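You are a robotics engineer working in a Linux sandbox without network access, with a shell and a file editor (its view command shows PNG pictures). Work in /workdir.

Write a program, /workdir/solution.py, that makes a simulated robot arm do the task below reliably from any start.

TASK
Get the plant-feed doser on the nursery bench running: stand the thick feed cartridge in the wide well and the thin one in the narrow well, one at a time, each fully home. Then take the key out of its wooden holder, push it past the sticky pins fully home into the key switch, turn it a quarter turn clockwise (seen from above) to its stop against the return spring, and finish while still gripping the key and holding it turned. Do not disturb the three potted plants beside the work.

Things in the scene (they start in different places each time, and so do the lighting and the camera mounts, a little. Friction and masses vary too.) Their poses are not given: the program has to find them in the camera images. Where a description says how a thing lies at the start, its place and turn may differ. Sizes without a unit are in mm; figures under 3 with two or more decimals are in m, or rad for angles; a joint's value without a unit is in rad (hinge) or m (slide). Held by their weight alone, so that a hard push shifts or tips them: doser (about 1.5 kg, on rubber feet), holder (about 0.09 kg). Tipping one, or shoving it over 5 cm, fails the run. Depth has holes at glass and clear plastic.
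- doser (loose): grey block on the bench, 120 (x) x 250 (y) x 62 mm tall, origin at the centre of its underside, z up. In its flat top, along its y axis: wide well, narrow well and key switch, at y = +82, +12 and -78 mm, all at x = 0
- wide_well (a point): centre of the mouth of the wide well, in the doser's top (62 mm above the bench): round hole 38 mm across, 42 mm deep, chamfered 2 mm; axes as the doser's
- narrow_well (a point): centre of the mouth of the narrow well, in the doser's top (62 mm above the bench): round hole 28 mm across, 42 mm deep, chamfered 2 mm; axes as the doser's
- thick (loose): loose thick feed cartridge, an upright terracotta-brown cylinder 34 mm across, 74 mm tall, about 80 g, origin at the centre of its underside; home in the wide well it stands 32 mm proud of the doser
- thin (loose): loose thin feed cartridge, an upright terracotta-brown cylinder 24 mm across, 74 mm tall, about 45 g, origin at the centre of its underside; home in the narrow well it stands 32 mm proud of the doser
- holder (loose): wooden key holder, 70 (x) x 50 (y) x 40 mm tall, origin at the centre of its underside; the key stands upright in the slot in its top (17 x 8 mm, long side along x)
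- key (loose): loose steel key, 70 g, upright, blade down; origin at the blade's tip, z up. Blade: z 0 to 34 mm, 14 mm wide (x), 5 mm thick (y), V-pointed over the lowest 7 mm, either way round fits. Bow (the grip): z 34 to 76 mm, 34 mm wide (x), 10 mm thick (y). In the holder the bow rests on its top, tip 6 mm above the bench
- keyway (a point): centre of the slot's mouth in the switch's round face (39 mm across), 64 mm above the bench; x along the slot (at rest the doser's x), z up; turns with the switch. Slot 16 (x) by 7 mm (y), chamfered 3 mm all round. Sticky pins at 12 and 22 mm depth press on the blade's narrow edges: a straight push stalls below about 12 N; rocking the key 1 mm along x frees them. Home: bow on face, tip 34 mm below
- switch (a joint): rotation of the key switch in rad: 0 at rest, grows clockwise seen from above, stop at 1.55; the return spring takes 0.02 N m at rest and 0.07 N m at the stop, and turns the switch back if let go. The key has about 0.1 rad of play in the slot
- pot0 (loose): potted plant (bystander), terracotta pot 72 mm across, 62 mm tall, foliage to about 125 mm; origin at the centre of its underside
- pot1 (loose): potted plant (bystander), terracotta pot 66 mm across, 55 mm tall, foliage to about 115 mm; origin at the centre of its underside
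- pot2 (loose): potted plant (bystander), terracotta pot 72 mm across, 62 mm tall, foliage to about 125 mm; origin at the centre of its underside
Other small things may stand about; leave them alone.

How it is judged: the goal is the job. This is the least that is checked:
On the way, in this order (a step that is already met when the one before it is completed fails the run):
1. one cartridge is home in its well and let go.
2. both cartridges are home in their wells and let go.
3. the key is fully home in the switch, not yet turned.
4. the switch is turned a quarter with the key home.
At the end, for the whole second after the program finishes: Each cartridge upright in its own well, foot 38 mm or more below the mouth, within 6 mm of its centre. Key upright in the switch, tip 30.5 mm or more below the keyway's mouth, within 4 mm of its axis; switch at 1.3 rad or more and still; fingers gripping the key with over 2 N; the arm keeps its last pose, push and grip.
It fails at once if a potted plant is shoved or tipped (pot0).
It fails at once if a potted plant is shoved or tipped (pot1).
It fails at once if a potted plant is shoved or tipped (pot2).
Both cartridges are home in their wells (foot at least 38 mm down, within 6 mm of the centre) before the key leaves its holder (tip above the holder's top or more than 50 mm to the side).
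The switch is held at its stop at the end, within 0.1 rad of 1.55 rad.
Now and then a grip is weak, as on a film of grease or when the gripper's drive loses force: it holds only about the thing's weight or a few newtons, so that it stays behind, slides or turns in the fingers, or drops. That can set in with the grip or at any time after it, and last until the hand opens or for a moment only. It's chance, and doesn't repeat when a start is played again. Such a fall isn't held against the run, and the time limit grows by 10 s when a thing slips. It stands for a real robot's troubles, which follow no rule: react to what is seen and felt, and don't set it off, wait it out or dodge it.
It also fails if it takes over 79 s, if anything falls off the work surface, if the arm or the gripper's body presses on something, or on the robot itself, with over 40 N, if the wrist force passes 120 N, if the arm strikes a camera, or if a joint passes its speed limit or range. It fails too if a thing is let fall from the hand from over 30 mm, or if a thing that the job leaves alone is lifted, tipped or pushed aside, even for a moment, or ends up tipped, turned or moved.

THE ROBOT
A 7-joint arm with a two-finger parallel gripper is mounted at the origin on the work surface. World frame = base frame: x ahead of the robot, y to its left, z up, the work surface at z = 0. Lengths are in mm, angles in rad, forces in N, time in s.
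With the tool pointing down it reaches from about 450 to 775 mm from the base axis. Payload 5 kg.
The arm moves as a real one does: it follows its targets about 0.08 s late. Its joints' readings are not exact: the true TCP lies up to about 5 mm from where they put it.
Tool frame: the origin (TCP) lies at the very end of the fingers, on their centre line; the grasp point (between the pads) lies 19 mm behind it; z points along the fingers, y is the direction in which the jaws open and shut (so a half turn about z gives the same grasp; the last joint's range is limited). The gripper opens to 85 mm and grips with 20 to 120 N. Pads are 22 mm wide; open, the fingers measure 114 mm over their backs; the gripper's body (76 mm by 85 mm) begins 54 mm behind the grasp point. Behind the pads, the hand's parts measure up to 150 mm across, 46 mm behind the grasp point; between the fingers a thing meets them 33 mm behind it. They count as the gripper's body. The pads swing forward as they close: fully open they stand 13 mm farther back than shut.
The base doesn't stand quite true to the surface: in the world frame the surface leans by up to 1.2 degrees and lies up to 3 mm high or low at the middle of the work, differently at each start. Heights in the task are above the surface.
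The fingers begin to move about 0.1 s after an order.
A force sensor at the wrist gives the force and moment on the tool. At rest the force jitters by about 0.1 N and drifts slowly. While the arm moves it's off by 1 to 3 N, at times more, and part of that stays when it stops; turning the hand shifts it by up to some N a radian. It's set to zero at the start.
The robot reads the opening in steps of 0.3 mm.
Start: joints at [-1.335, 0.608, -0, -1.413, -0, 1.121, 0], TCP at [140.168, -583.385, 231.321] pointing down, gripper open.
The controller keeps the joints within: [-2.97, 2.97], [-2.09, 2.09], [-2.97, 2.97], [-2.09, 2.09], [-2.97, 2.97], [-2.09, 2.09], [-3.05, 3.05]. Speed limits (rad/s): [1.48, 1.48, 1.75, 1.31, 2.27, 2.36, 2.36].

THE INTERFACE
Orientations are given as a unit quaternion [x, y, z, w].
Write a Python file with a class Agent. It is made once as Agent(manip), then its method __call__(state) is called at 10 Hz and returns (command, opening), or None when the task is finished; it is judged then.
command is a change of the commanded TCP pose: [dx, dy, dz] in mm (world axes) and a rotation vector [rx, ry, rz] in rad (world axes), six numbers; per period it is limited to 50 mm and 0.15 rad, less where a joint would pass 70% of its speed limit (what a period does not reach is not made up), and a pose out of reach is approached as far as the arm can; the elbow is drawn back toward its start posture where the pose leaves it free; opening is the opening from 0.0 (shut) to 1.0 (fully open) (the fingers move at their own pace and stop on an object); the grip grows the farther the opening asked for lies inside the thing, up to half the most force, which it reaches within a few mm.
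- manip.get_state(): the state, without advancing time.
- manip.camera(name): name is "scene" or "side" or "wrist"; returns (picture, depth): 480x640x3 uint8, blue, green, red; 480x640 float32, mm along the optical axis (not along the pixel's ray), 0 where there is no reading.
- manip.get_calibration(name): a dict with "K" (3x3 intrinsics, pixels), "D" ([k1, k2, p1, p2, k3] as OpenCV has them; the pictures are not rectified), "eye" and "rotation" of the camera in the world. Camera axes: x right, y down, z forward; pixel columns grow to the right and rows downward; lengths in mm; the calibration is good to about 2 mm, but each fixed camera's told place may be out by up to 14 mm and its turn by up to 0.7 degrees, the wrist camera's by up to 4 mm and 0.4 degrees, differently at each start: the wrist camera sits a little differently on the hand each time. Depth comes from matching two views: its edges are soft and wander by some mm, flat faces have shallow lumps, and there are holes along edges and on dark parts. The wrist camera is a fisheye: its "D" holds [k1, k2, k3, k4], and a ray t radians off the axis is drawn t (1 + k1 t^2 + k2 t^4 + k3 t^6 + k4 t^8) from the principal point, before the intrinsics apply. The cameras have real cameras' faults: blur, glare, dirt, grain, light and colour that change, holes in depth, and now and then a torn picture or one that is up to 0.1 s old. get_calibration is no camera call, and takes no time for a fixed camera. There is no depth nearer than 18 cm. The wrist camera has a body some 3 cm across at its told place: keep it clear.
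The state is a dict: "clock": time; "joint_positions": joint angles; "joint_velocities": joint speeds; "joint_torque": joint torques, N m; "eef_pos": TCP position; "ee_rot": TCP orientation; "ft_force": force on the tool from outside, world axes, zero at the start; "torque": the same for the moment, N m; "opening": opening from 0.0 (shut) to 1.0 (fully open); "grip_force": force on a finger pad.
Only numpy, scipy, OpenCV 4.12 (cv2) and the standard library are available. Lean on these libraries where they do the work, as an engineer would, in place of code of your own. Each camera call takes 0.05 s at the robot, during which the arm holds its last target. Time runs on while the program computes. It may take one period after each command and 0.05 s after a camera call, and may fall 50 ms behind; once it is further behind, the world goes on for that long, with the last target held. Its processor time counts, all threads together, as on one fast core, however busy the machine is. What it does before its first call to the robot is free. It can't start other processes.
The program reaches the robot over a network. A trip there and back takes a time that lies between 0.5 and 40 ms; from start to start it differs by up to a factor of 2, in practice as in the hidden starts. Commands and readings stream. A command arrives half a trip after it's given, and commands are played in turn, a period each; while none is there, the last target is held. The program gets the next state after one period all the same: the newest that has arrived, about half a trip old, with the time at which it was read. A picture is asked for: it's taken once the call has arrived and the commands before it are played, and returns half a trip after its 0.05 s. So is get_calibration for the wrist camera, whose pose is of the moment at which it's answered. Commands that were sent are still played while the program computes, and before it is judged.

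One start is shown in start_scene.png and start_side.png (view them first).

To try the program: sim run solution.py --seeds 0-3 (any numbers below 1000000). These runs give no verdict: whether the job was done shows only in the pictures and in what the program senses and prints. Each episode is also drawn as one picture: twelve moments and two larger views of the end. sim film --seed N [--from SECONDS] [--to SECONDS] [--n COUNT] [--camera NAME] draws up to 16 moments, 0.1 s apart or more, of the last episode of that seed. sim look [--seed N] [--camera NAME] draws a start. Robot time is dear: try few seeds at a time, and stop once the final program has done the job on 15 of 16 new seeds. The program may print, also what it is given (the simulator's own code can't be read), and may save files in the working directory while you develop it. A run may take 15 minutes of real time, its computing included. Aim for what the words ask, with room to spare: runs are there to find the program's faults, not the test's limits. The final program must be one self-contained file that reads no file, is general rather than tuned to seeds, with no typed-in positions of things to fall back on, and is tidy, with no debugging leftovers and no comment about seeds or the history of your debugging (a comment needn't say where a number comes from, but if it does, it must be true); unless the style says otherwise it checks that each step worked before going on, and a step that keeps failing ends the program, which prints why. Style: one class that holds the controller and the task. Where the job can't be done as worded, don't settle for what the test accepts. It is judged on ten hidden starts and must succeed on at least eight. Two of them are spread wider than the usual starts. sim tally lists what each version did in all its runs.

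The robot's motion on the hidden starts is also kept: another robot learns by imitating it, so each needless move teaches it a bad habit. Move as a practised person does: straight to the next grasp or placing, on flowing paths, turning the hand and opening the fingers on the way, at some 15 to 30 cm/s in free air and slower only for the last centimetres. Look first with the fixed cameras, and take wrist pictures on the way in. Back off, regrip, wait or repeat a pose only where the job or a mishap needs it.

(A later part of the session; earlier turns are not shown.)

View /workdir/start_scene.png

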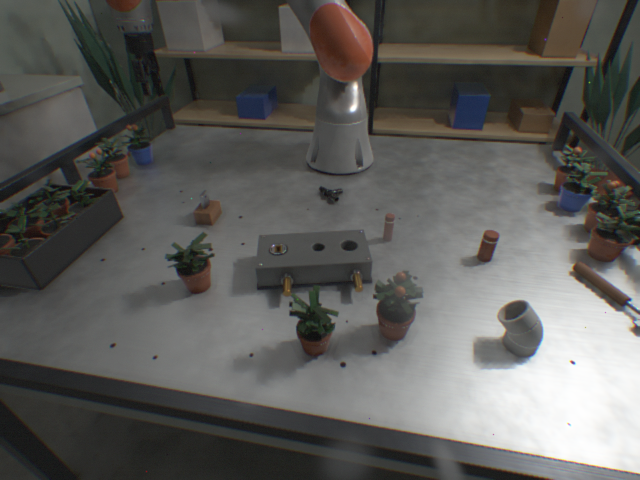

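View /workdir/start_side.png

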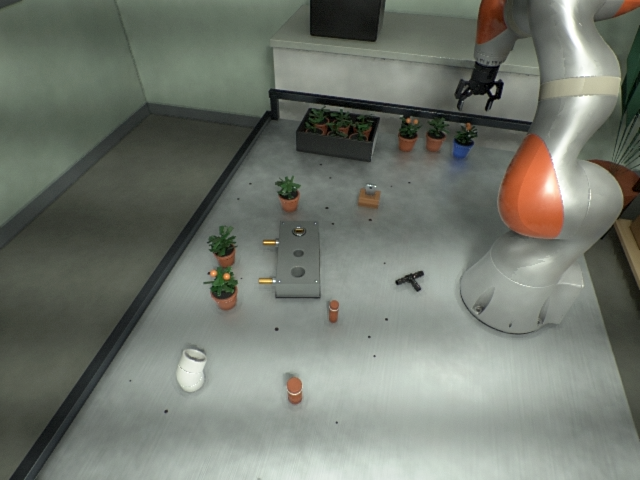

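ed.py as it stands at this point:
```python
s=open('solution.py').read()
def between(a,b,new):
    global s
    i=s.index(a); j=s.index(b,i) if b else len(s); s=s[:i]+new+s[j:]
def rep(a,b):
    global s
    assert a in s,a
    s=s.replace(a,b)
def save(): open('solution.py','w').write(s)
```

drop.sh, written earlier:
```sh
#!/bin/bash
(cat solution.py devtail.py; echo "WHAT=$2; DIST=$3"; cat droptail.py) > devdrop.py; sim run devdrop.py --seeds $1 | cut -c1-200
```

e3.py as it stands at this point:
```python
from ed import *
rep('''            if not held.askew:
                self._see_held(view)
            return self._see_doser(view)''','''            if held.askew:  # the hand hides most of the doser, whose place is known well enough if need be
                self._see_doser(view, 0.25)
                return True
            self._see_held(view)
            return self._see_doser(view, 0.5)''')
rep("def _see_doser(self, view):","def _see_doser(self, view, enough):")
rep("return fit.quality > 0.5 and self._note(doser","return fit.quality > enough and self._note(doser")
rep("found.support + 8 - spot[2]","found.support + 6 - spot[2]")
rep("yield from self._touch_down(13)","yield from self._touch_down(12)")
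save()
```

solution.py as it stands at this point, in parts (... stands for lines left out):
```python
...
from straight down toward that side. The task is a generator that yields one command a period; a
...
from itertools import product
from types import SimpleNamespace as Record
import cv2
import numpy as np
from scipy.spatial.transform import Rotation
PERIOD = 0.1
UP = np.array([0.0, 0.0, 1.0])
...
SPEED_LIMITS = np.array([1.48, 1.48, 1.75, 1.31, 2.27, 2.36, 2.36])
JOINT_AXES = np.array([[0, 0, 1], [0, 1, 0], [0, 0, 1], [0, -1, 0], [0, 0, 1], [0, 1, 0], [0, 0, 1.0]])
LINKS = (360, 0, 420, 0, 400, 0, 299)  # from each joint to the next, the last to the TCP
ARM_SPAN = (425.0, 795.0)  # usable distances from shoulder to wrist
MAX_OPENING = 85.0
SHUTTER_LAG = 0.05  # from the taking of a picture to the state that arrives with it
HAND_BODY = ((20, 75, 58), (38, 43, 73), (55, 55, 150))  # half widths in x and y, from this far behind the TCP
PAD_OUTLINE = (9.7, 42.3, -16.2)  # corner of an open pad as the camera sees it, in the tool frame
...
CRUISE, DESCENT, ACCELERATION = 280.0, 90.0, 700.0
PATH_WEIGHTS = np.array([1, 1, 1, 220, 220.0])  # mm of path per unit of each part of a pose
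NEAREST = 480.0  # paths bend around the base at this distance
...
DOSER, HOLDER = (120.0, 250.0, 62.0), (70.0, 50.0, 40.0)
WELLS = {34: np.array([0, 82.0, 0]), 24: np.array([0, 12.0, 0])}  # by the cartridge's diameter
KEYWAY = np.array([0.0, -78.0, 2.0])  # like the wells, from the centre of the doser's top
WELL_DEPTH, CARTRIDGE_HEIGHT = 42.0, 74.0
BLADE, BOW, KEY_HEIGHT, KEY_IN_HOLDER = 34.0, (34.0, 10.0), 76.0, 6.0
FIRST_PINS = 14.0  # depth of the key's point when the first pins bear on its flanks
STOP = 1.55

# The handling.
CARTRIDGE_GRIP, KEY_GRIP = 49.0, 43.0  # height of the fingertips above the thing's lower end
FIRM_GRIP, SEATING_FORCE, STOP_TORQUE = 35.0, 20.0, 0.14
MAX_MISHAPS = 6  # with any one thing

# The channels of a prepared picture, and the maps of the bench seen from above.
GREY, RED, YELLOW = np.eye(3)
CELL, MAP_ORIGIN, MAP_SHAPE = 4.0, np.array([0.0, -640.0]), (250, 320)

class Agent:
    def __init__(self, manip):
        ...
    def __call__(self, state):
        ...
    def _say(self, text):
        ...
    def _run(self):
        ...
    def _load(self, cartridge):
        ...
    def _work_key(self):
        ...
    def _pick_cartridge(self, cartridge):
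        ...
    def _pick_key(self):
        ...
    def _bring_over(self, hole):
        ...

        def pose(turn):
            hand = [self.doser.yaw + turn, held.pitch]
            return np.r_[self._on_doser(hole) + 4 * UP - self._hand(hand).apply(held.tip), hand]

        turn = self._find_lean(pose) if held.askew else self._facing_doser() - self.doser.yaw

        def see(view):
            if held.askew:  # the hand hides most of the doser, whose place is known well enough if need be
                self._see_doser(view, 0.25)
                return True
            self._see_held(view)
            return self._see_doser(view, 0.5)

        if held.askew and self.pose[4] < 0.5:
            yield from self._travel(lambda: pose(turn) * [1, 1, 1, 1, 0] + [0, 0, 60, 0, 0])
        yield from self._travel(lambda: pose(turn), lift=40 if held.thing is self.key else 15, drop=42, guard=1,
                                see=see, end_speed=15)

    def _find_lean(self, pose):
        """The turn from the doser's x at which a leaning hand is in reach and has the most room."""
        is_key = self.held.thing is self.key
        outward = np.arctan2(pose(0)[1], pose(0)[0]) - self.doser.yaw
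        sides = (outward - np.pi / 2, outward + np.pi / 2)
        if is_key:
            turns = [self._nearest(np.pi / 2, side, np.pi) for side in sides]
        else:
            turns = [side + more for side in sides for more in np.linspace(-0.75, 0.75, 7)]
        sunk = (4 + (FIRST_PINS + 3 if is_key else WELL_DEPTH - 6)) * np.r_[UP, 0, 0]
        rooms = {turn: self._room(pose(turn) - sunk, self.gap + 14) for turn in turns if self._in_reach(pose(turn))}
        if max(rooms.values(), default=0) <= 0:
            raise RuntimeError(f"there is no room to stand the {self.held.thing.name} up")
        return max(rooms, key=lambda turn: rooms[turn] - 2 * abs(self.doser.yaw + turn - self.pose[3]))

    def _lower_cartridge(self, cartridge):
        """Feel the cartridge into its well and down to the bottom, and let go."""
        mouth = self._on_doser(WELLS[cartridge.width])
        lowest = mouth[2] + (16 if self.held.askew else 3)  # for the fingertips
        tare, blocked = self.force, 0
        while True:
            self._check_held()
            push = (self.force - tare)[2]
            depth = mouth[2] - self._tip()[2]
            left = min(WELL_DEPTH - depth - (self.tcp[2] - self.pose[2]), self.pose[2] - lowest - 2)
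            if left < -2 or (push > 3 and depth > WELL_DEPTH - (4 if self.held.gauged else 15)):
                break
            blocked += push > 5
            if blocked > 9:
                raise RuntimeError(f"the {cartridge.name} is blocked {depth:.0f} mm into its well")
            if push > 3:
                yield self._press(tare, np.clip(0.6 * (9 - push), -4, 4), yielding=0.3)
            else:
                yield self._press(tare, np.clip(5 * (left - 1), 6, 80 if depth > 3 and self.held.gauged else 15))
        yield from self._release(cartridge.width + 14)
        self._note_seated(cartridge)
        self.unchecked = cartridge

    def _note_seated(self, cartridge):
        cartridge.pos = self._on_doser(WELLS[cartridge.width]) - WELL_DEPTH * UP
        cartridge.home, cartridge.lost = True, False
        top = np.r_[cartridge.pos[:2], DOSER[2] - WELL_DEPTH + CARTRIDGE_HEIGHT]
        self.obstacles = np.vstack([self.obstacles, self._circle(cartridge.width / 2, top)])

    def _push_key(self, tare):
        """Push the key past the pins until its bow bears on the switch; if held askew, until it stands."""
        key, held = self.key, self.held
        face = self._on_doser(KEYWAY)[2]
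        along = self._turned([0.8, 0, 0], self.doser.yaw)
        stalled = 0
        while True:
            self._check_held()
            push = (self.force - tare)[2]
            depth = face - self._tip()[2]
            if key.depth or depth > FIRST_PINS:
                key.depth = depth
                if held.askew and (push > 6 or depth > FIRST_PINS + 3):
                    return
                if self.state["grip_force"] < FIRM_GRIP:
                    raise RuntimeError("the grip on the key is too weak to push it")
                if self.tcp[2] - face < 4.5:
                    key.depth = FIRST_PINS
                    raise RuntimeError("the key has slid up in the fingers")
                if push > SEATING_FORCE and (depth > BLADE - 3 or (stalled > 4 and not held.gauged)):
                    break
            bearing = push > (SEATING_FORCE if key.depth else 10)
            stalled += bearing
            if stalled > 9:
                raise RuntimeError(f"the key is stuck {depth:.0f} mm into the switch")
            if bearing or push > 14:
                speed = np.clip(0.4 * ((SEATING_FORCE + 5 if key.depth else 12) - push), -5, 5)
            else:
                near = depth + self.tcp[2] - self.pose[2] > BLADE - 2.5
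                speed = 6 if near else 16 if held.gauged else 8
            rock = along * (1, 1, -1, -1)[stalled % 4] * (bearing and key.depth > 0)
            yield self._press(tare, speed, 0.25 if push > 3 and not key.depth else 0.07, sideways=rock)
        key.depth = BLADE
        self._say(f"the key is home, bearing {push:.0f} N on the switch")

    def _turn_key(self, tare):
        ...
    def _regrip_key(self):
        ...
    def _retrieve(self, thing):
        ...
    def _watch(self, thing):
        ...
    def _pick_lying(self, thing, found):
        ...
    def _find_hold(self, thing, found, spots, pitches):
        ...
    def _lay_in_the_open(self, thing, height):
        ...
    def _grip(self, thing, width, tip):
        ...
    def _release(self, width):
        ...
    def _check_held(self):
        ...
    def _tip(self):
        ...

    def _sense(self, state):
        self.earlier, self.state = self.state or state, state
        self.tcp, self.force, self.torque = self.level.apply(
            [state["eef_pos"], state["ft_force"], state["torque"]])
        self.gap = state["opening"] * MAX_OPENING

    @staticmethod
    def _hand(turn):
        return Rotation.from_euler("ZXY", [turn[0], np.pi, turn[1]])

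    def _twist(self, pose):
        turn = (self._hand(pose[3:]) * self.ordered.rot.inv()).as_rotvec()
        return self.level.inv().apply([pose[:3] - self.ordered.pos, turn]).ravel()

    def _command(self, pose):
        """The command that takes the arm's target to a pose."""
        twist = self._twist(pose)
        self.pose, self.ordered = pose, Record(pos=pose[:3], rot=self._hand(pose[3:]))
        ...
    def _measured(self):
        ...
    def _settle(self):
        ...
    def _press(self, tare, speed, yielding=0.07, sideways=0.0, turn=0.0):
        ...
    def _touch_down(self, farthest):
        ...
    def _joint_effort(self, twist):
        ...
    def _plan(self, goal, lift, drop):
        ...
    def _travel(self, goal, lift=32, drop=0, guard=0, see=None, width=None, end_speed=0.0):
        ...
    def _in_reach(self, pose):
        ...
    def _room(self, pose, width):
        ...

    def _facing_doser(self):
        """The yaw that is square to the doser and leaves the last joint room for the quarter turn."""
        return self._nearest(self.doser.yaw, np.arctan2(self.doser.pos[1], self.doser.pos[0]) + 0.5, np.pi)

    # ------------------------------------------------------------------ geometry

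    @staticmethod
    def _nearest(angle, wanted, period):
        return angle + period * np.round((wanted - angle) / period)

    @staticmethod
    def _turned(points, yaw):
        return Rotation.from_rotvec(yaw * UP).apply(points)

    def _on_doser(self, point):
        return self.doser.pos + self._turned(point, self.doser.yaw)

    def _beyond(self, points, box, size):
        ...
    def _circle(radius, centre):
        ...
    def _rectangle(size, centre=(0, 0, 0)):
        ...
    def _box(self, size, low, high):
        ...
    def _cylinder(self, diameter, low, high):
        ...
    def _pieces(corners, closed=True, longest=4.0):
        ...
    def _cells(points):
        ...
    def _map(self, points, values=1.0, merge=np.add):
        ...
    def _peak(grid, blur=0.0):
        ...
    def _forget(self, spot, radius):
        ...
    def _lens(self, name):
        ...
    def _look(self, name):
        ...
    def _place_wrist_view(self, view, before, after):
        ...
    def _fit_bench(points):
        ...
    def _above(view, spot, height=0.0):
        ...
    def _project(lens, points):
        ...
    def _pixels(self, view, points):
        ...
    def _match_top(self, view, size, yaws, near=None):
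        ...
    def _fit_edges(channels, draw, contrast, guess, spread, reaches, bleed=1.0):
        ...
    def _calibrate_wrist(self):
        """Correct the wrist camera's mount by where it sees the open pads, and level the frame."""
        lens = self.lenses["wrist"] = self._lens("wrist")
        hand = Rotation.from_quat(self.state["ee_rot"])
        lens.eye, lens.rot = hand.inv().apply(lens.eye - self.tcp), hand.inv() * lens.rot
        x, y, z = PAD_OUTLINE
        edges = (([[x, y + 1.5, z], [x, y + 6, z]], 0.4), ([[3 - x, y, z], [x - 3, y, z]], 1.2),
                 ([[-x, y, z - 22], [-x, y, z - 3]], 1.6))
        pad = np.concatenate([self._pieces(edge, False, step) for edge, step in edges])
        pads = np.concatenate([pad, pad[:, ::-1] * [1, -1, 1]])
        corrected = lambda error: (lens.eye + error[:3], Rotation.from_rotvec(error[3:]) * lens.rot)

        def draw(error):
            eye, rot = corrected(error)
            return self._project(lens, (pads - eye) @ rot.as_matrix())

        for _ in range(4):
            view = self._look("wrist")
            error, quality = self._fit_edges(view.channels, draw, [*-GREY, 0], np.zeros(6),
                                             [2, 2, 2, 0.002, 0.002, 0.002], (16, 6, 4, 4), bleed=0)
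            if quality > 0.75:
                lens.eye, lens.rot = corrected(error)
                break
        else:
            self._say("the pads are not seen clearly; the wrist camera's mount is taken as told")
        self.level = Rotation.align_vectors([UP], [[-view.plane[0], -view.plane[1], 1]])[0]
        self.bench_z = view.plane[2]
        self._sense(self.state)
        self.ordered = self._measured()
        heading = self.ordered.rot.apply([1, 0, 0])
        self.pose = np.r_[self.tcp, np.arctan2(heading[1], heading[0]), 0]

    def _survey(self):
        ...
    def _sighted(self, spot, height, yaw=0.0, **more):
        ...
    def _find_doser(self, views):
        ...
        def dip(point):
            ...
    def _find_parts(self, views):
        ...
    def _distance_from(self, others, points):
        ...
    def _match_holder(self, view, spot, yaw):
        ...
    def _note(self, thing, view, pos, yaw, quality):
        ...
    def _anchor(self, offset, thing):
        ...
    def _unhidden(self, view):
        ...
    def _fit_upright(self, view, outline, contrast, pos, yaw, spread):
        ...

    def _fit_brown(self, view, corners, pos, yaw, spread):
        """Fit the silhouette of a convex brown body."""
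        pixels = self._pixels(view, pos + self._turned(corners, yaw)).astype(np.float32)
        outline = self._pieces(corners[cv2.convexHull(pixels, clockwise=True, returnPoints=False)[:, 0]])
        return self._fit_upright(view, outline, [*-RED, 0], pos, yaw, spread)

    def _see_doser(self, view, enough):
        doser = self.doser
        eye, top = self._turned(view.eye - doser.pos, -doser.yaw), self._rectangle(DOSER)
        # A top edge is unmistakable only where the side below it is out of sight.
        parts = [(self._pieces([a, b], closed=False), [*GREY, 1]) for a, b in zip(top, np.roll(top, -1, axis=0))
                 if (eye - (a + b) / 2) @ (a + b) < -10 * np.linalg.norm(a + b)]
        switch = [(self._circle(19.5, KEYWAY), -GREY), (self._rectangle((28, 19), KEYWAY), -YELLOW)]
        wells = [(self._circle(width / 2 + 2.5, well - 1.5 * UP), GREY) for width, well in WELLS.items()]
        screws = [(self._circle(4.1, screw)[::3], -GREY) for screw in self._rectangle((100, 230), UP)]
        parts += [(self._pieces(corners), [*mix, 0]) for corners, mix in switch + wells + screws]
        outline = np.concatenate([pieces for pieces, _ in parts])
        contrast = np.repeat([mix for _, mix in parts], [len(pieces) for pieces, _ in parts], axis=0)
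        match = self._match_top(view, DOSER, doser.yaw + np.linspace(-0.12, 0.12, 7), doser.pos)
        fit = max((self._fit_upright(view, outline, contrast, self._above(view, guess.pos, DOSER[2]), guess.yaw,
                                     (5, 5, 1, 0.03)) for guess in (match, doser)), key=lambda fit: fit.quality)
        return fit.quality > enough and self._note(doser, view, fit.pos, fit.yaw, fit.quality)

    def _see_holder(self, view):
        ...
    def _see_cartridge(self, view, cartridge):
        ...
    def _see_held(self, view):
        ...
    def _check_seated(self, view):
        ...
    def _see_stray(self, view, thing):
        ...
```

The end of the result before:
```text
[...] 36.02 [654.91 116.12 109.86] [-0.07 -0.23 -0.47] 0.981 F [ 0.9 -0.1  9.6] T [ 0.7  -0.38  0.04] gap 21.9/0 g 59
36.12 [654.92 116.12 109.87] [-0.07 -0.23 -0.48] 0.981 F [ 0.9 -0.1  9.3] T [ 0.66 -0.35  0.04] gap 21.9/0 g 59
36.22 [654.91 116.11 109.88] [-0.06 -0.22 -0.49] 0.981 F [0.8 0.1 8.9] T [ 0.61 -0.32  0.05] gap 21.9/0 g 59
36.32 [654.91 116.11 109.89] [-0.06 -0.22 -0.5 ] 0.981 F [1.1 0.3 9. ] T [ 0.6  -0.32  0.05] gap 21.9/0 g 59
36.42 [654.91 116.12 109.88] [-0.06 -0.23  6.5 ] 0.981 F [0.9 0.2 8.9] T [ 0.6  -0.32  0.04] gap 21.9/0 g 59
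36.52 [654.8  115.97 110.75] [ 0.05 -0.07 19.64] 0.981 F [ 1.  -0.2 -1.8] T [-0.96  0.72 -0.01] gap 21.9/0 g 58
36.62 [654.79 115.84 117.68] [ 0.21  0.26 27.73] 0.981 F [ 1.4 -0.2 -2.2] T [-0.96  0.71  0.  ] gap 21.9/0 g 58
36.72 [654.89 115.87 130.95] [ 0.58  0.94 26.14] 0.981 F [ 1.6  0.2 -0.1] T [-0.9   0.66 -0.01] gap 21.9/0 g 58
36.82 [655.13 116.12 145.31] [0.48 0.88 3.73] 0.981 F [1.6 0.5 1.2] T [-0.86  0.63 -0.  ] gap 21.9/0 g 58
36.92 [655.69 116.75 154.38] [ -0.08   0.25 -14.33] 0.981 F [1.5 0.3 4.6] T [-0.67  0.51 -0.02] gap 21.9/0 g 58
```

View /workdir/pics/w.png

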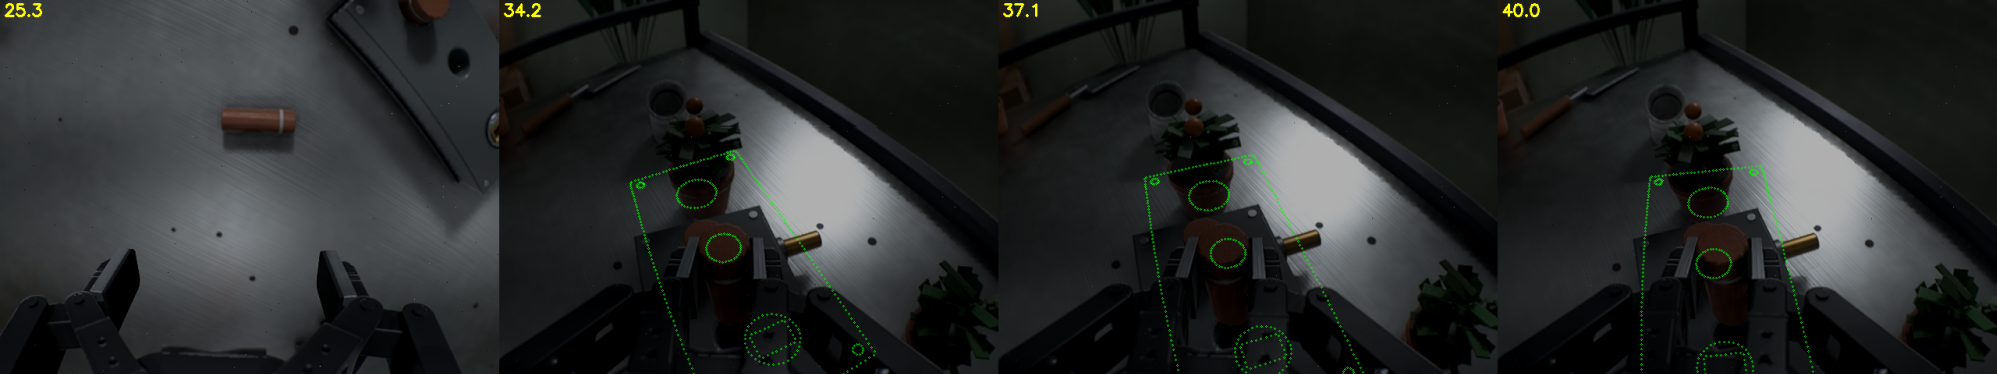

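```bash
cd /workdir && cat > e4.py <<'EOF'
from ed import *
between("        def see(view):\n            if held.askew","    def _find_lean",
'''        def see(view):
            if not held.askew:
                self._see_held(view)
            return self._see_doser(view)

        lift = 40 if held.thing is self.key else 15
        if held.askew and self.pose[4] < 0.5:  # once it leans, the hand hides the doser
            yield from self._travel(lambda: pose(turn) * [1, 1, 1, 1, 0] + [0, 0, 25, 0, 0], lift, 42, see=see)
        yield from self._travel(lambda: pose(turn), lift, 42, guard=1, see=None if held.askew else see, end_speed=15)

''')
rep("def _see_doser(self, view, enough):","def _see_doser(self, view):")
rep("return fit.quality > enough and self._note(doser","return fit.quality > 0.5 and self._note(doser")
rep('''            if blocked > 9:
                raise RuntimeError(f"the {cartridge.name} is blocked {depth:.0f} mm into its well")
            if push > 3:
                yield self._press(tare, np.clip(0.6 * (9 - push), -4, 4), yielding=0.3)
            else:
                yield self._press(tare, np.clip(5 * (left - 1), 6, 80 if depth > 3 and self.held.gauged else 15))
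''','''            if blocked > 9:
                if depth > 12 or searches > 1:
                    raise RuntimeError(f"the cartridge is blocked {depth:.0f} mm into its well")
                yield from self._feel_for_hole(tare)
                blocked, searches = 0, searches + 1
            elif push > 3:
                yield self._press(tare, np.clip(0.6 * (9 - push), -4, 4), yielding=0.3)
            else:
                yield self._press(tare, np.clip(5 * (left - 2.5), 6, 80 if depth > 3 and self.held.gauged else 15))
        self.pose = np.r_[self.pose[:2], self.tcp[2], self.pose[3:]]
''')
rep("tare, blocked = self.force, 0","tare, blocked, searches = self.force, 0, 0")
rep("        stalled = 0\n","        stalled, searches = 0, 0\n")
rep('''                raise RuntimeError(f"the key is stuck {depth:.0f} mm into the switch")
''','''                if key.depth or searches > 1:
                    raise RuntimeError(f"the key is stuck {depth:.0f} mm into the switch")
                yield from self._feel_for_hole(tare)
                stalled, searches = 0, searches + 1
                continue
''')
rep('''    def _note_seated(''','''    def _feel_for_hole(self, tare):
        """Slide what is held along a widening spiral, bearing down lightly, until it sinks in."""
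        name, level = self.held.thing.name, self.tcp[2]
        self._say(f"the {name} has come down beside its hole")
        for count in range(55):
            self._check_held()
            push = (self.force - tare)[2]
            if push < 1.5 or self.tcp[2] < level - 0.8:
                return
            yield self._press(tare, 0.2 * (8 - push), 0, sideways=self._turned([1.1, 0, 0], np.sqrt(3.5 * count)))
        raise RuntimeError(f"the {name} does not find its hole")

    def _note_seated(''')
save()
EOF
python3 e4.py; ./drop.sh 12 24 16
```

```text
seed 12: ran (60.46 s, 0.47 s of it while the program computed)
  peaks (forces smoothed over 0.04 s; joint_speed as a share of its limit): {'wrist_N': 31.08, 'joint_speed': 0.7}
  printed:
    log r_1213.94_189.67
    [ 4.7 s]    cartridge d=[-1.2 -8.5 -1.7] drift 0.4 q 0.80 True
    [ 7.6 s]    held [-0.6  0.  49. ] pitch -0.00 True
    [ 7.6 s]    doser d=[ 0.5  0.1 -0.7] drift 0.1 q 0.82 True
    [10.6 s] the 34 mm cartridge is home
    [11.9 s]    cartridge d=[ 0.8 -0.   1. ] drift 0.0 q 0.75 True
       DROP at [549. 370. 113.]
    [14.1 s] the cartridge has slipped out of the fingers
    [15.8 s]    fallen {'foot': array([573.34, 276.38,   8.29]), 'axis': array([ 0.03, -1.  , -0.  ]), 'support': np.float64(-2.93)}
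    [16.1 s]    fallen {'foot': array([573.2 , 276.49,   8.19]), 'axis': array([ 0.02, -1.  , -0.  ]), 'support': np.float64(-2.87)}
    [16.1 s] the cartridge lies on its side
    [22.2 s] the cartridge lay in a tight spot, and is tried again on open bench
    [24.9 s]    fallen {'foot': array([476.78, 278.39,   8.26]), 'axis': array([ 0.47, -0.88, -0.  ]), 'support': np.float64(-2.97)}
    [25.3 s]    fallen {'foot': array([476.73, 279.42,   8.35]), 'axis': array([ 0.45, -0.89, -0.  ]), 'support': np.float64(-2.91)}
    [25.3 s] the cartridge lies on its side
    [31.8 s]    doser d=[ 0.6 -0.   0.9] drift 0.5 q 0.84 True
    [35.9 s] the cartridge has come down beside its hole
    [42.4 s] the 24 mm cartridge is not home in its well
    [45.4 s]    fallen None
    [45.8 s]    fallen None
    [47.2 s]    fallen {'foot': array([651.28, 108.62,  17.52]), 'axis': array([0., 0., 1.])}
    [47.5 s]    fallen {'foot': array([651.75, 108.44,  17.31]), 'axis': array([0., 0., 1.])}
    [49.7 s]    holder d=[-11.1  -4.9  -1.4] drift 0.4 q 0.90 True
    [53.3 s]    held [-0.3  0.  43. ] pitch 0.00 True
    [53.3 s]    doser d=[-0.2 -0.6 -0.1] drift 0.3 q 0.68 True
    [56.7 s] the key is home, bearing 30 N on the switch
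    [59.1 s] the stop is felt after 1.76 rad, with 0.27 N m
    [59.1 s] done: both cartridges are home and the key is held at the stop
seed 12 drawn, picture: /workdir/pics/film_41_12.png
1 run
```

```bash
cd /workdir && awk 'length>120{print FILENAME": "FNR": "length}' solution.py; python3 -m pyflakes solution.py 2>&1 | head; for c in $(grep -oE '\b[A-Z][A-Z_]{2,}\b' solution.py | sort -u); do n=$(grep -cE "\b$c\b" solution.py); [ $n -lt 2 ] && echo $c; done; sed -n 76,385p solution.py
```

```text
INTER_LINEAR
MORPH_ELLIPSE
TM_CCOEFF_NORMED
TM_CCORR
ZXY

    # ------------------------------------------------------------------ the task

    def _run(self):
        self._calibrate_wrist()
        self._survey()
        while not self.key.home:
            thing = next(thing for thing in (*self.cartridges, self.key) if not thing.home)
            try:
                if thing.lost:
                    yield from self._retrieve(thing)
                elif thing is self.key:
                    yield from self._work_key()
                else:
                    yield from self._load(thing)
            except RuntimeError as mishap:
                self._say(mishap)
                thing.mishaps += 1
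                if thing.mishaps > MAX_MISHAPS:
                    raise RuntimeError(f"the {thing.name} keeps failing: {mishap}") from mishap
                yield from self._settle()
        self._say("done: both cartridges are home and the key is held at the stop")

    def _load(self, cartridge):
        if not self.held:
            yield from self._pick_cartridge(cartridge)
        yield from self._bring_over(WELLS[cartridge.width])
        yield from self._lower_cartridge(cartridge)

    def _work_key(self):
        key = self.key
        if not key.depth:
            if not self.held:
                yield from self._pick_key()
            yield from self._bring_over(KEYWAY)
            if self.held.askew:
                yield from self._push_key(self.force)
        if key.depth:
            yield from self._regrip_key()
        tare = self.force
        yield from self._push_key(tare)
        yield from self._turn_key(tare)
        key.home = True

    def _pick_cartridge(self, cartridge):
        self._forget(cartridge.pos, 32)
        facing = self._facing_doser()
        pose = lambda turn: np.r_[cartridge.pos + CARTRIDGE_GRIP * UP, facing + turn, 0]
        turn = max(np.linspace(-1.5, 1.5, 21), key=lambda turn: self._room(pose(turn), 54) - 4 * abs(turn))
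        cartridge.lost = True
        yield from self._travel(lambda: pose(turn), drop=85, guard=30, width=lambda: cartridge.width + 20,
                                see=lambda view: self._see_cartridge(view, cartridge))
        yield from self._grip(cartridge, cartridge.width, CARTRIDGE_GRIP * UP)

    def _pick_key(self):
        yaw = self._nearest(self.holder.yaw, self._facing_doser(), np.pi)
        grip = (KEY_IN_HOLDER + KEY_GRIP - HOLDER[2]) * UP
        goal = lambda: np.r_[self.holder.pos + grip, self._nearest(self.holder.yaw, yaw, np.pi), 0]
        yield from self._travel(goal, drop=85, guard=38, width=lambda: 30, see=self._see_holder)
        self.key.pos, self.key.lost = self.holder.pos, True
        yield from self._grip(self.key, BOW[1], KEY_GRIP * UP)

    def _bring_over(self, hole):
        """Carry what is held until it is upright with its lower end just above a hole in the doser."""
        held = self.held

        def pose(turn):
            hand = [self.doser.yaw + turn, held.pitch]
            return np.r_[self._on_doser(hole) + 4 * UP - self._hand(hand).apply(held.tip), hand]

        turn = self._find_lean(pose) if held.askew else self._facing_doser() - self.doser.yaw

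        def see(view):
            if not held.askew:
                self._see_held(view)
            return self._see_doser(view)

        lift = 40 if held.thing is self.key else 15
        if held.askew and self.pose[4] < 0.5:  # once it leans, the hand hides the doser
            yield from self._travel(lambda: pose(turn) * [1, 1, 1, 1, 0] + [0, 0, 25, 0, 0], lift, 42, see=see)
        yield from self._travel(lambda: pose(turn), lift, 42, guard=1, see=None if held.askew else see, end_speed=15)

    def _find_lean(self, pose):
        """The turn from the doser's x at which a leaning hand is in reach and has the most room."""
        is_key = self.held.thing is self.key
        outward = np.arctan2(pose(0)[1], pose(0)[0]) - self.doser.yaw
        sides = (outward - np.pi / 2, outward + np.pi / 2)
        if is_key:
            turns = [self._nearest(np.pi / 2, side, np.pi) for side in sides]
        else:
            turns = [side + more for side in sides for more in np.linspace(-0.75, 0.75, 7)]
        sunk = (4 + (FIRST_PINS + 3 if is_key else WELL_DEPTH - 6)) * np.r_[UP, 0, 0]
        rooms = {turn: self._room(pose(turn) - sunk, self.gap + 14) for turn in turns if self._in_reach(pose(turn))}
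        if max(rooms.values(), default=0) <= 0:
            raise RuntimeError(f"there is no room to stand the {self.held.thing.name} up")
        return max(rooms, key=lambda turn: rooms[turn] - 2 * abs(self.doser.yaw + turn - self.pose[3]))

    def _lower_cartridge(self, cartridge):
        """Feel the cartridge into its well and down to the bottom, and let go."""
        mouth = self._on_doser(WELLS[cartridge.width])
        lowest = mouth[2] + (16 if self.held.askew else 3)  # for the fingertips
        tare, blocked, searches = self.force, 0, 0
        while True:
            self._check_held()
            push = (self.force - tare)[2]
            depth = mouth[2] - self._tip()[2]
            left = min(WELL_DEPTH - depth - (self.tcp[2] - self.pose[2]), self.pose[2] - lowest - 2)
            if left < -2 or (push > 3 and depth > WELL_DEPTH - (4 if self.held.gauged else 15)):
                break
            blocked += push > 5
            if blocked > 9:
                if depth > 12 or searches > 1:
                    raise RuntimeError(f"the cartridge is blocked {depth:.0f} mm into its well")
                yield from self._feel_for_hole(tare)
                blocked, searches = 0, searches + 1
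            elif push > 3:
                yield self._press(tare, np.clip(0.6 * (9 - push), -4, 4), yielding=0.3)
            else:
                yield self._press(tare, np.clip(5 * (left - 2.5), 6, 80 if depth > 3 and self.held.gauged else 15))
        self.pose = np.r_[self.pose[:2], self.tcp[2], self.pose[3:]]
        yield from self._release(cartridge.width + 14)
        self._note_seated(cartridge)
        self.unchecked = cartridge

    def _feel_for_hole(self, tare):
        """Slide what is held along a widening spiral, bearing down lightly, until it sinks in."""
        name, level = self.held.thing.name, self.tcp[2]
        self._say(f"the {name} has come down beside its hole")
        for count in range(55):
            self._check_held()
            push = (self.force - tare)[2]
            if push < 1.5 or self.tcp[2] < level - 0.8:
                return
            yield self._press(tare, 0.2 * (8 - push), 0, sideways=self._turned([1.1, 0, 0], np.sqrt(3.5 * count)))
        raise RuntimeError(f"the {name} does not find its hole")

    def _note_seated(self, cartridge):
        cartridge.pos = self._on_doser(WELLS[cartridge.width]) - WELL_DEPTH * UP
        cartridge.home, cartridge.lost = True, False
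        top = np.r_[cartridge.pos[:2], DOSER[2] - WELL_DEPTH + CARTRIDGE_HEIGHT]
        self.obstacles = np.vstack([self.obstacles, self._circle(cartridge.width / 2, top)])

    def _push_key(self, tare):
        """Push the key past the pins until its bow bears on the switch; if held askew, until it stands."""
        key, held = self.key, self.held
        face = self._on_doser(KEYWAY)[2]
        along = self._turned([0.8, 0, 0], self.doser.yaw)
        stalled, searches = 0, 0
        while True:
            self._check_held()
            push = (self.force - tare)[2]
            depth = face - self._tip()[2]
            if key.depth or depth > FIRST_PINS:
                key.depth = depth
                if held.askew and (push > 6 or depth > FIRST_PINS + 3):
                    return
                if self.state["grip_force"] < FIRM_GRIP:
                    raise RuntimeError("the grip on the key is too weak to push it")
                if self.tcp[2] - face < 4.5:
                    key.depth = FIRST_PINS
                    raise RuntimeError("the key has slid up in the fingers")
                if push > SEATING_FORCE and (depth > BLADE - 3 or (stalled > 4 and not held.gauged)):
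                    break
            bearing = push > (SEATING_FORCE if key.depth else 10)
            stalled += bearing
            if stalled > 9:
                if key.depth or searches > 1:
                    raise RuntimeError(f"the key is stuck {depth:.0f} mm into the switch")
                yield from self._feel_for_hole(tare)
                stalled, searches = 0, searches + 1
                continue
            if bearing or push > 14:
                speed = np.clip(0.4 * ((SEATING_FORCE + 5 if key.depth else 12) - push), -5, 5)
            else:
                near = depth + self.tcp[2] - self.pose[2] > BLADE - 2.5
                speed = 6 if near else 16 if held.gauged else 8
            rock = along * (1, 1, -1, -1)[stalled % 4] * (bearing and key.depth > 0)
            yield self._press(tare, speed, 0.25 if push > 3 and not key.depth else 0.07, sideways=rock)
        key.depth = BLADE
        self._say(f"the key is home, bearing {push:.0f} N on the switch")

    def _turn_key(self, tare):
        """Turn clockwise, bearing down lightly, until the stop is felt."""
        rest, turned, step = self.torque[2], 0.0, 0.0
        firm = lambda: self.state["grip_force"] > FIRM_GRIP
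        while self.torque[2] - rest < STOP_TORQUE or turned < STOP - 0.1:
            if self.gap > BOW[1] + 3 or (turned > STOP and not firm()):
                raise RuntimeError("the grip on the key is too weak to hold it turned")
            if turned > STOP + 0.4 or self.torque[2] - rest > 4 * STOP_TORQUE:
                raise RuntimeError("the switch does not turn to its stop")
            step = min(step + 0.04, np.clip(0.35 * (STOP + 0.17 - turned), 0.025, 0.115))
            turned += step
            push = (self.force - tare)[2]
            yield self._press(tare, np.clip(0.12 * (6 - push), -3, 0.5 * firm()), turn=-step)
        for _ in range(3):
            yield self._command(self.pose)
        if not firm() or self.torque[2] - rest < 0.7 * STOP_TORQUE:
            raise RuntimeError("the key is not held firmly at the stop")
        self._say(f"the stop is felt after {turned:.2f} rad, with {self.torque[2] - rest:.2f} N m")

    def _regrip_key(self):
        """Let the switch come back to rest, and take a fresh hold of the key that stands in it."""
        height = KEY_GRIP + 1 - np.clip(self.key.depth, FIRST_PINS, BLADE)
        grip = np.r_[self._on_doser(KEYWAY + height * UP), self._facing_doser(), 0]
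        if self.held and not self.held.askew:
            grip[:2] = self.pose[:2]
            if abs(self.pose[3] - grip[3]) > 0.1:
                yield from self._travel(lambda at=self.pose[:3]: np.r_[at, grip[3:]], lift=0)
            yield from self._release(BOW[1] + 6)
            yield from self._travel(lambda: grip, lift=0)
        else:
            yield from self._release(max(self.gap + 14, 40))
            yield from self._travel(lambda: grip, lift=45, drop=45, width=lambda: 40)
        yield from self._grip(self.key, BOW[1], KEY_GRIP * UP)
        self.held.gauged = False

    def _retrieve(self, thing):
        """Find a thing that has got away. If it lies on its side, pick it up."""
        last = thing.pos[:2]
        for ahead in (-40, 110, -190):
            yaw = np.arctan2(last[1], last[0])
            distance = np.clip(np.linalg.norm(last) + ahead, 430, 740)
            post = np.r_[self._turned([distance, 0, self.bench_z + 200], yaw), yaw, 0]
            yield from self._travel(lambda: post, width=lambda: MAX_OPENING)
            found = yield from self._watch(thing)
            if found:
                break
        else:
            raise RuntimeError(f"the {thing.name} is nowhere to be seen")
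        thing.pos = found.foot
        if found.axis[2] < 0.7:
            self._say(f"the {thing.name} lies on its side")
            yield from self._pick_lying(thing, found)
        elif thing is self.key:
            thing.lost = False
            if np.linalg.norm((found.foot - self._on_doser(KEYWAY))[:2]) < 20:
                thing.depth = FIRST_PINS
        elif np.linalg.norm(found.foot - self._on_doser(WELLS[thing.width] - WELL_DEPTH * UP)) < 6:
            self._note_seated(thing)
        else:
            thing.lost, thing.levels = False, []

    def _watch(self, thing):
        """Look at a fallen thing until it is seen to be at rest."""
        before = None
        for count in range(12):
            yield from self._settle()
            found = self._see_stray(self._look("wrist"), thing)
            if found and before and np.linalg.norm(found.foot - before.foot) < 2.5:
                return found
            if count and not found and not before:
                break
            before = found
        return None

    def _pick_lying(self, thing, found):
        """Grip a lying thing near its top, with the hand leaning so that it can stand it up.

        Where there is no room to lean, the thing is first moved to open bench.
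        """
        self._forget(found.foot + 37 * found.axis, 30)
        leaning = self._find_hold(thing, found, [56], [-0.45, -0.3])
        hold = leaning or self._find_hold(thing, found, [56] if thing is self.key else [56, 37, 16], [0, 0.3])
        if not hold:
            raise RuntimeError(f"the {thing.name} lies where the hand cannot get at it")
        yield from self._travel(lambda: hold.pose, lift=0, drop=50, width=lambda: hold.width + 12)
        if leaning or thing is self.key:
            yield from self._touch_down(12)
            yield self._command(self.pose + [0, 0, 3, 0, 0])
        tip = self._hand(self.pose[3:]).inv().apply(found.foot - self.pose[:3]) * [1, 0, 1]
        yield from self._grip(thing, hold.width, tip)
        self.held.askew, self.held.gauged = True, False
        self.held.pitch = self.pose[4] + np.pi / 2 - np.arcsin(found.axis[2])
        if not leaning:
            yield from self._lay_in_the_open(thing, self.pose[2] - found.support)

    def _find_hold(self, thing, found, spots, pitches):
        """The first hold that is in reach and clear, at one of the spots along a lying thing."""
        width = BOW[0] if thing is self.key else thing.width
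        yaw = self._nearest(np.arctan2(*found.axis[1::-1]), np.arctan2(*found.foot[1::-1]), 2 * np.pi)
        for pitch, along in product(pitches, spots):
            spot, ahead = found.foot + along * found.axis, self._hand([yaw, pitch]).apply(UP)
            pose = np.r_[spot + ahead * (found.support + 6 - spot[2]) / ahead[2], yaw, pitch]
            if self._in_reach(pose) and self._room(pose, width + 12) > -2:
                return Record(pose=pose, width=width)
        return None

    def _lay_in_the_open(self, thing, height):
        """Put a lying thing down again where the bench is free, across the line to the base."""
        side = np.pi / 2 * np.sign(self.pose[3] - np.arctan2(self.pose[1], self.pose[0]))
        poses = np.array([[*self._turned([radius, 0, self.bench_z + height + 4], bearing), bearing + side, self.pose[4]]
                          for radius, bearing in product((490, 550, 610), np.linspace(-0.8, 0.8, 17))])
        free = np.minimum(self._distance_from(self.obstacles, poses), 130)
        place = poses[np.argmax(free - 0.05 * np.linalg.norm(poses[:, :2] - self.pose[:2], axis=1))]
        yield from self._travel(lambda: place, lift=70, drop=30)
        yield from self._touch_down(9)
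        yield from self._release(self.held.width + 14)
        thing.pos, thing.lost = self.pose[:3], True
        raise RuntimeError(f"the {thing.name} lay in a tight spot, and is tried again on open bench")

    # ------------------------------------------------------------------ the fingers

    def _grip(self, thing, width, tip):
        """Close on a thing whose lower end lies at tip in the tool frame."""
        self.width = 0.0
        for count in range(12):
            before = self.gap
            yield self._command(self.pose)
            if count > 1 and self.gap < width + 3 and abs(self.gap - before) < 0.7:
                break
```

```bash
cd /workdir && cat > e5.py <<'EOF'
from ed import *
rep("np.arctan2(pose(0)[1], pose(0)[0])","self._bearing(pose(0))")
rep("self._nearest(np.arctan2(*found.axis[1::-1]), np.arctan2(*found.foot[1::-1]), 2 * np.pi)","self._nearest(self._bearing(found.axis), self._bearing(found.foot), 2 * np.pi)")
rep("np.arctan2(self.pose[1], self.pose[0])","self._bearing(self.pose)")
rep("np.arctan2(self.doser.pos[1], self.doser.pos[0])","self._bearing(self.doser.pos)")
rep('''        heading = self.ordered.rot.apply([1, 0, 0])
        self.pose = np.r_[self.tcp, np.arctan2(heading[1], heading[0]), 0]''','''        self.pose = np.r_[self.tcp, self._bearing(self.ordered.rot.apply([1, 0, 0])), 0]''')
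rep('''        last = thing.pos[:2]
        for ahead in (-40, 110, -190):
            yaw = np.arctan2(last[1], last[0])
            distance = np.clip(np.linalg.norm(last) + ahead, 430, 740)
''','''        yaw = self._bearing(thing.pos)
        for ahead in (-40, 110, -190):
            distance = np.clip(np.linalg.norm(thing.pos[:2]) + ahead, 430, 740)
''')
rep('''    @staticmethod
    def _turned(''','''    @staticmethod
    def _bearing(vector):
        return np.arctan2(vector[1], vector[0])

    @staticmethod
    def _turned(''')
rep('''        self._forget(found.foot + 37 * found.axis, 30)
        leaning = self._find_hold(thing, found, [56], [-0.45, -0.3])
        hold = leaning or self._find_hold(thing, found, [56] if thing is self.key else [56, 37, 16], [0, 0.3])
''','''        top, middle, bottom = LYING_GRIPS
        self._forget(found.foot + middle * found.axis, 30)
        leaning = self._find_hold(thing, found, [top], [-0.45, -0.3])
        hold = leaning or self._find_hold(thing, found, [top] if thing is self.key else [top, middle, bottom], [0, 0.3])
''')
rep('''FIRM_GRIP, SEATING''','''LYING_GRIPS = (56.0, 37.0, 16.0)  # places along a lying thing, from its lower end
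FIRM_GRIP, SEATING''')
rep('''            self._note_seated(thing)
''','''            self._say(f"the {thing.width} mm cartridge is seen to be home")
            self._note_seated(thing)
''')
save()
EOF
python3 e5.py; awk 'length>120{print FILENAME": "FNR": "length}' solution.py; grep -n arctan2 solution.py; sim run solution.py --seeds 100-103
```

```text
567:        return np.arctan2(vector[1], vector[0])
seed 100: ran (33.76 s, 0.41 s of it while the program computed)
  peaks (forces smoothed over 0.04 s; joint_speed as a share of its limit): {'wrist_N': 30.66, 'joint_speed': 0.43}
  printed:
    [10.7 s] the 34 mm cartridge is home
    [13.9 s] the cartridge has slipped out of the fingers
    [21.4 s] the 24 mm cartridge is home
    [29.9 s] the key is home, bearing 29 N on the switch
    [32.4 s] the stop is felt after 1.78 rad, with 0.29 N m
    [32.4 s] done: both cartridges are home and the key is held at the stop
seed 101: ran (29.81 s, 0.43 s of it while the program computed)
  peaks (forces smoothed over 0.04 s; joint_speed as a share of its limit): {'wrist_N': 28.19, 'joint_speed': 0.45}
  printed:
    [11.4 s] the 34 mm cartridge is home
    [18.8 s] the 24 mm cartridge is home
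    [26.8 s] the key is home, bearing 28 N on the switch
    [28.5 s] the stop is felt after 1.50 rad, with 0.16 N m
    [28.5 s] done: both cartridges are home and the key is held at the stop
seed 102: ran (32.93 s, 0.48 s of it while the program computed)
  peaks (forces smoothed over 0.04 s; joint_speed as a share of its limit): {'wrist_N': 30.0, 'joint_speed': 0.44}
  printed:
    [10.7 s] the 34 mm cartridge is home
    [18.9 s] the 24 mm cartridge is home
    [22.0 s] the key has slipped out of the fingers
    [29.1 s] the key is home, bearing 27 N on the switch
    [31.6 s] the stop is felt after 1.78 rad, with 0.29 N m
    [31.6 s] done: both cartridges are home and the key is held at the stop
seed 103: ran (33.04 s, 0.38 s of it while the program computed)
  peaks (forces smoothed over 0.04 s; joint_speed as a share of its limit): {'wrist_N': 27.64, 'joint_speed': 0.44}
  printed:
    [11.7 s] the 34 mm cartridge is home
    [20.4 s] the 24 mm cartridge is home
    [29.2 s] the key is home, bearing 22 N on the switch
    [31.7 s] the stop is felt after 1.78 rad, with 0.31 N m
    [31.7 s] done: both cartridges are home and the key is held at the stop
seed 100 drawn, picture: /workdir/pics/film_45_100.png
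seed 101 drawn, picture: /workdir/pics/film_45_101.png
seed 102 drawn, picture: /workdir/pics/film_45_102.png
seed 103 drawn, picture: /workdir/pics/film_45_103.png
4 run
```

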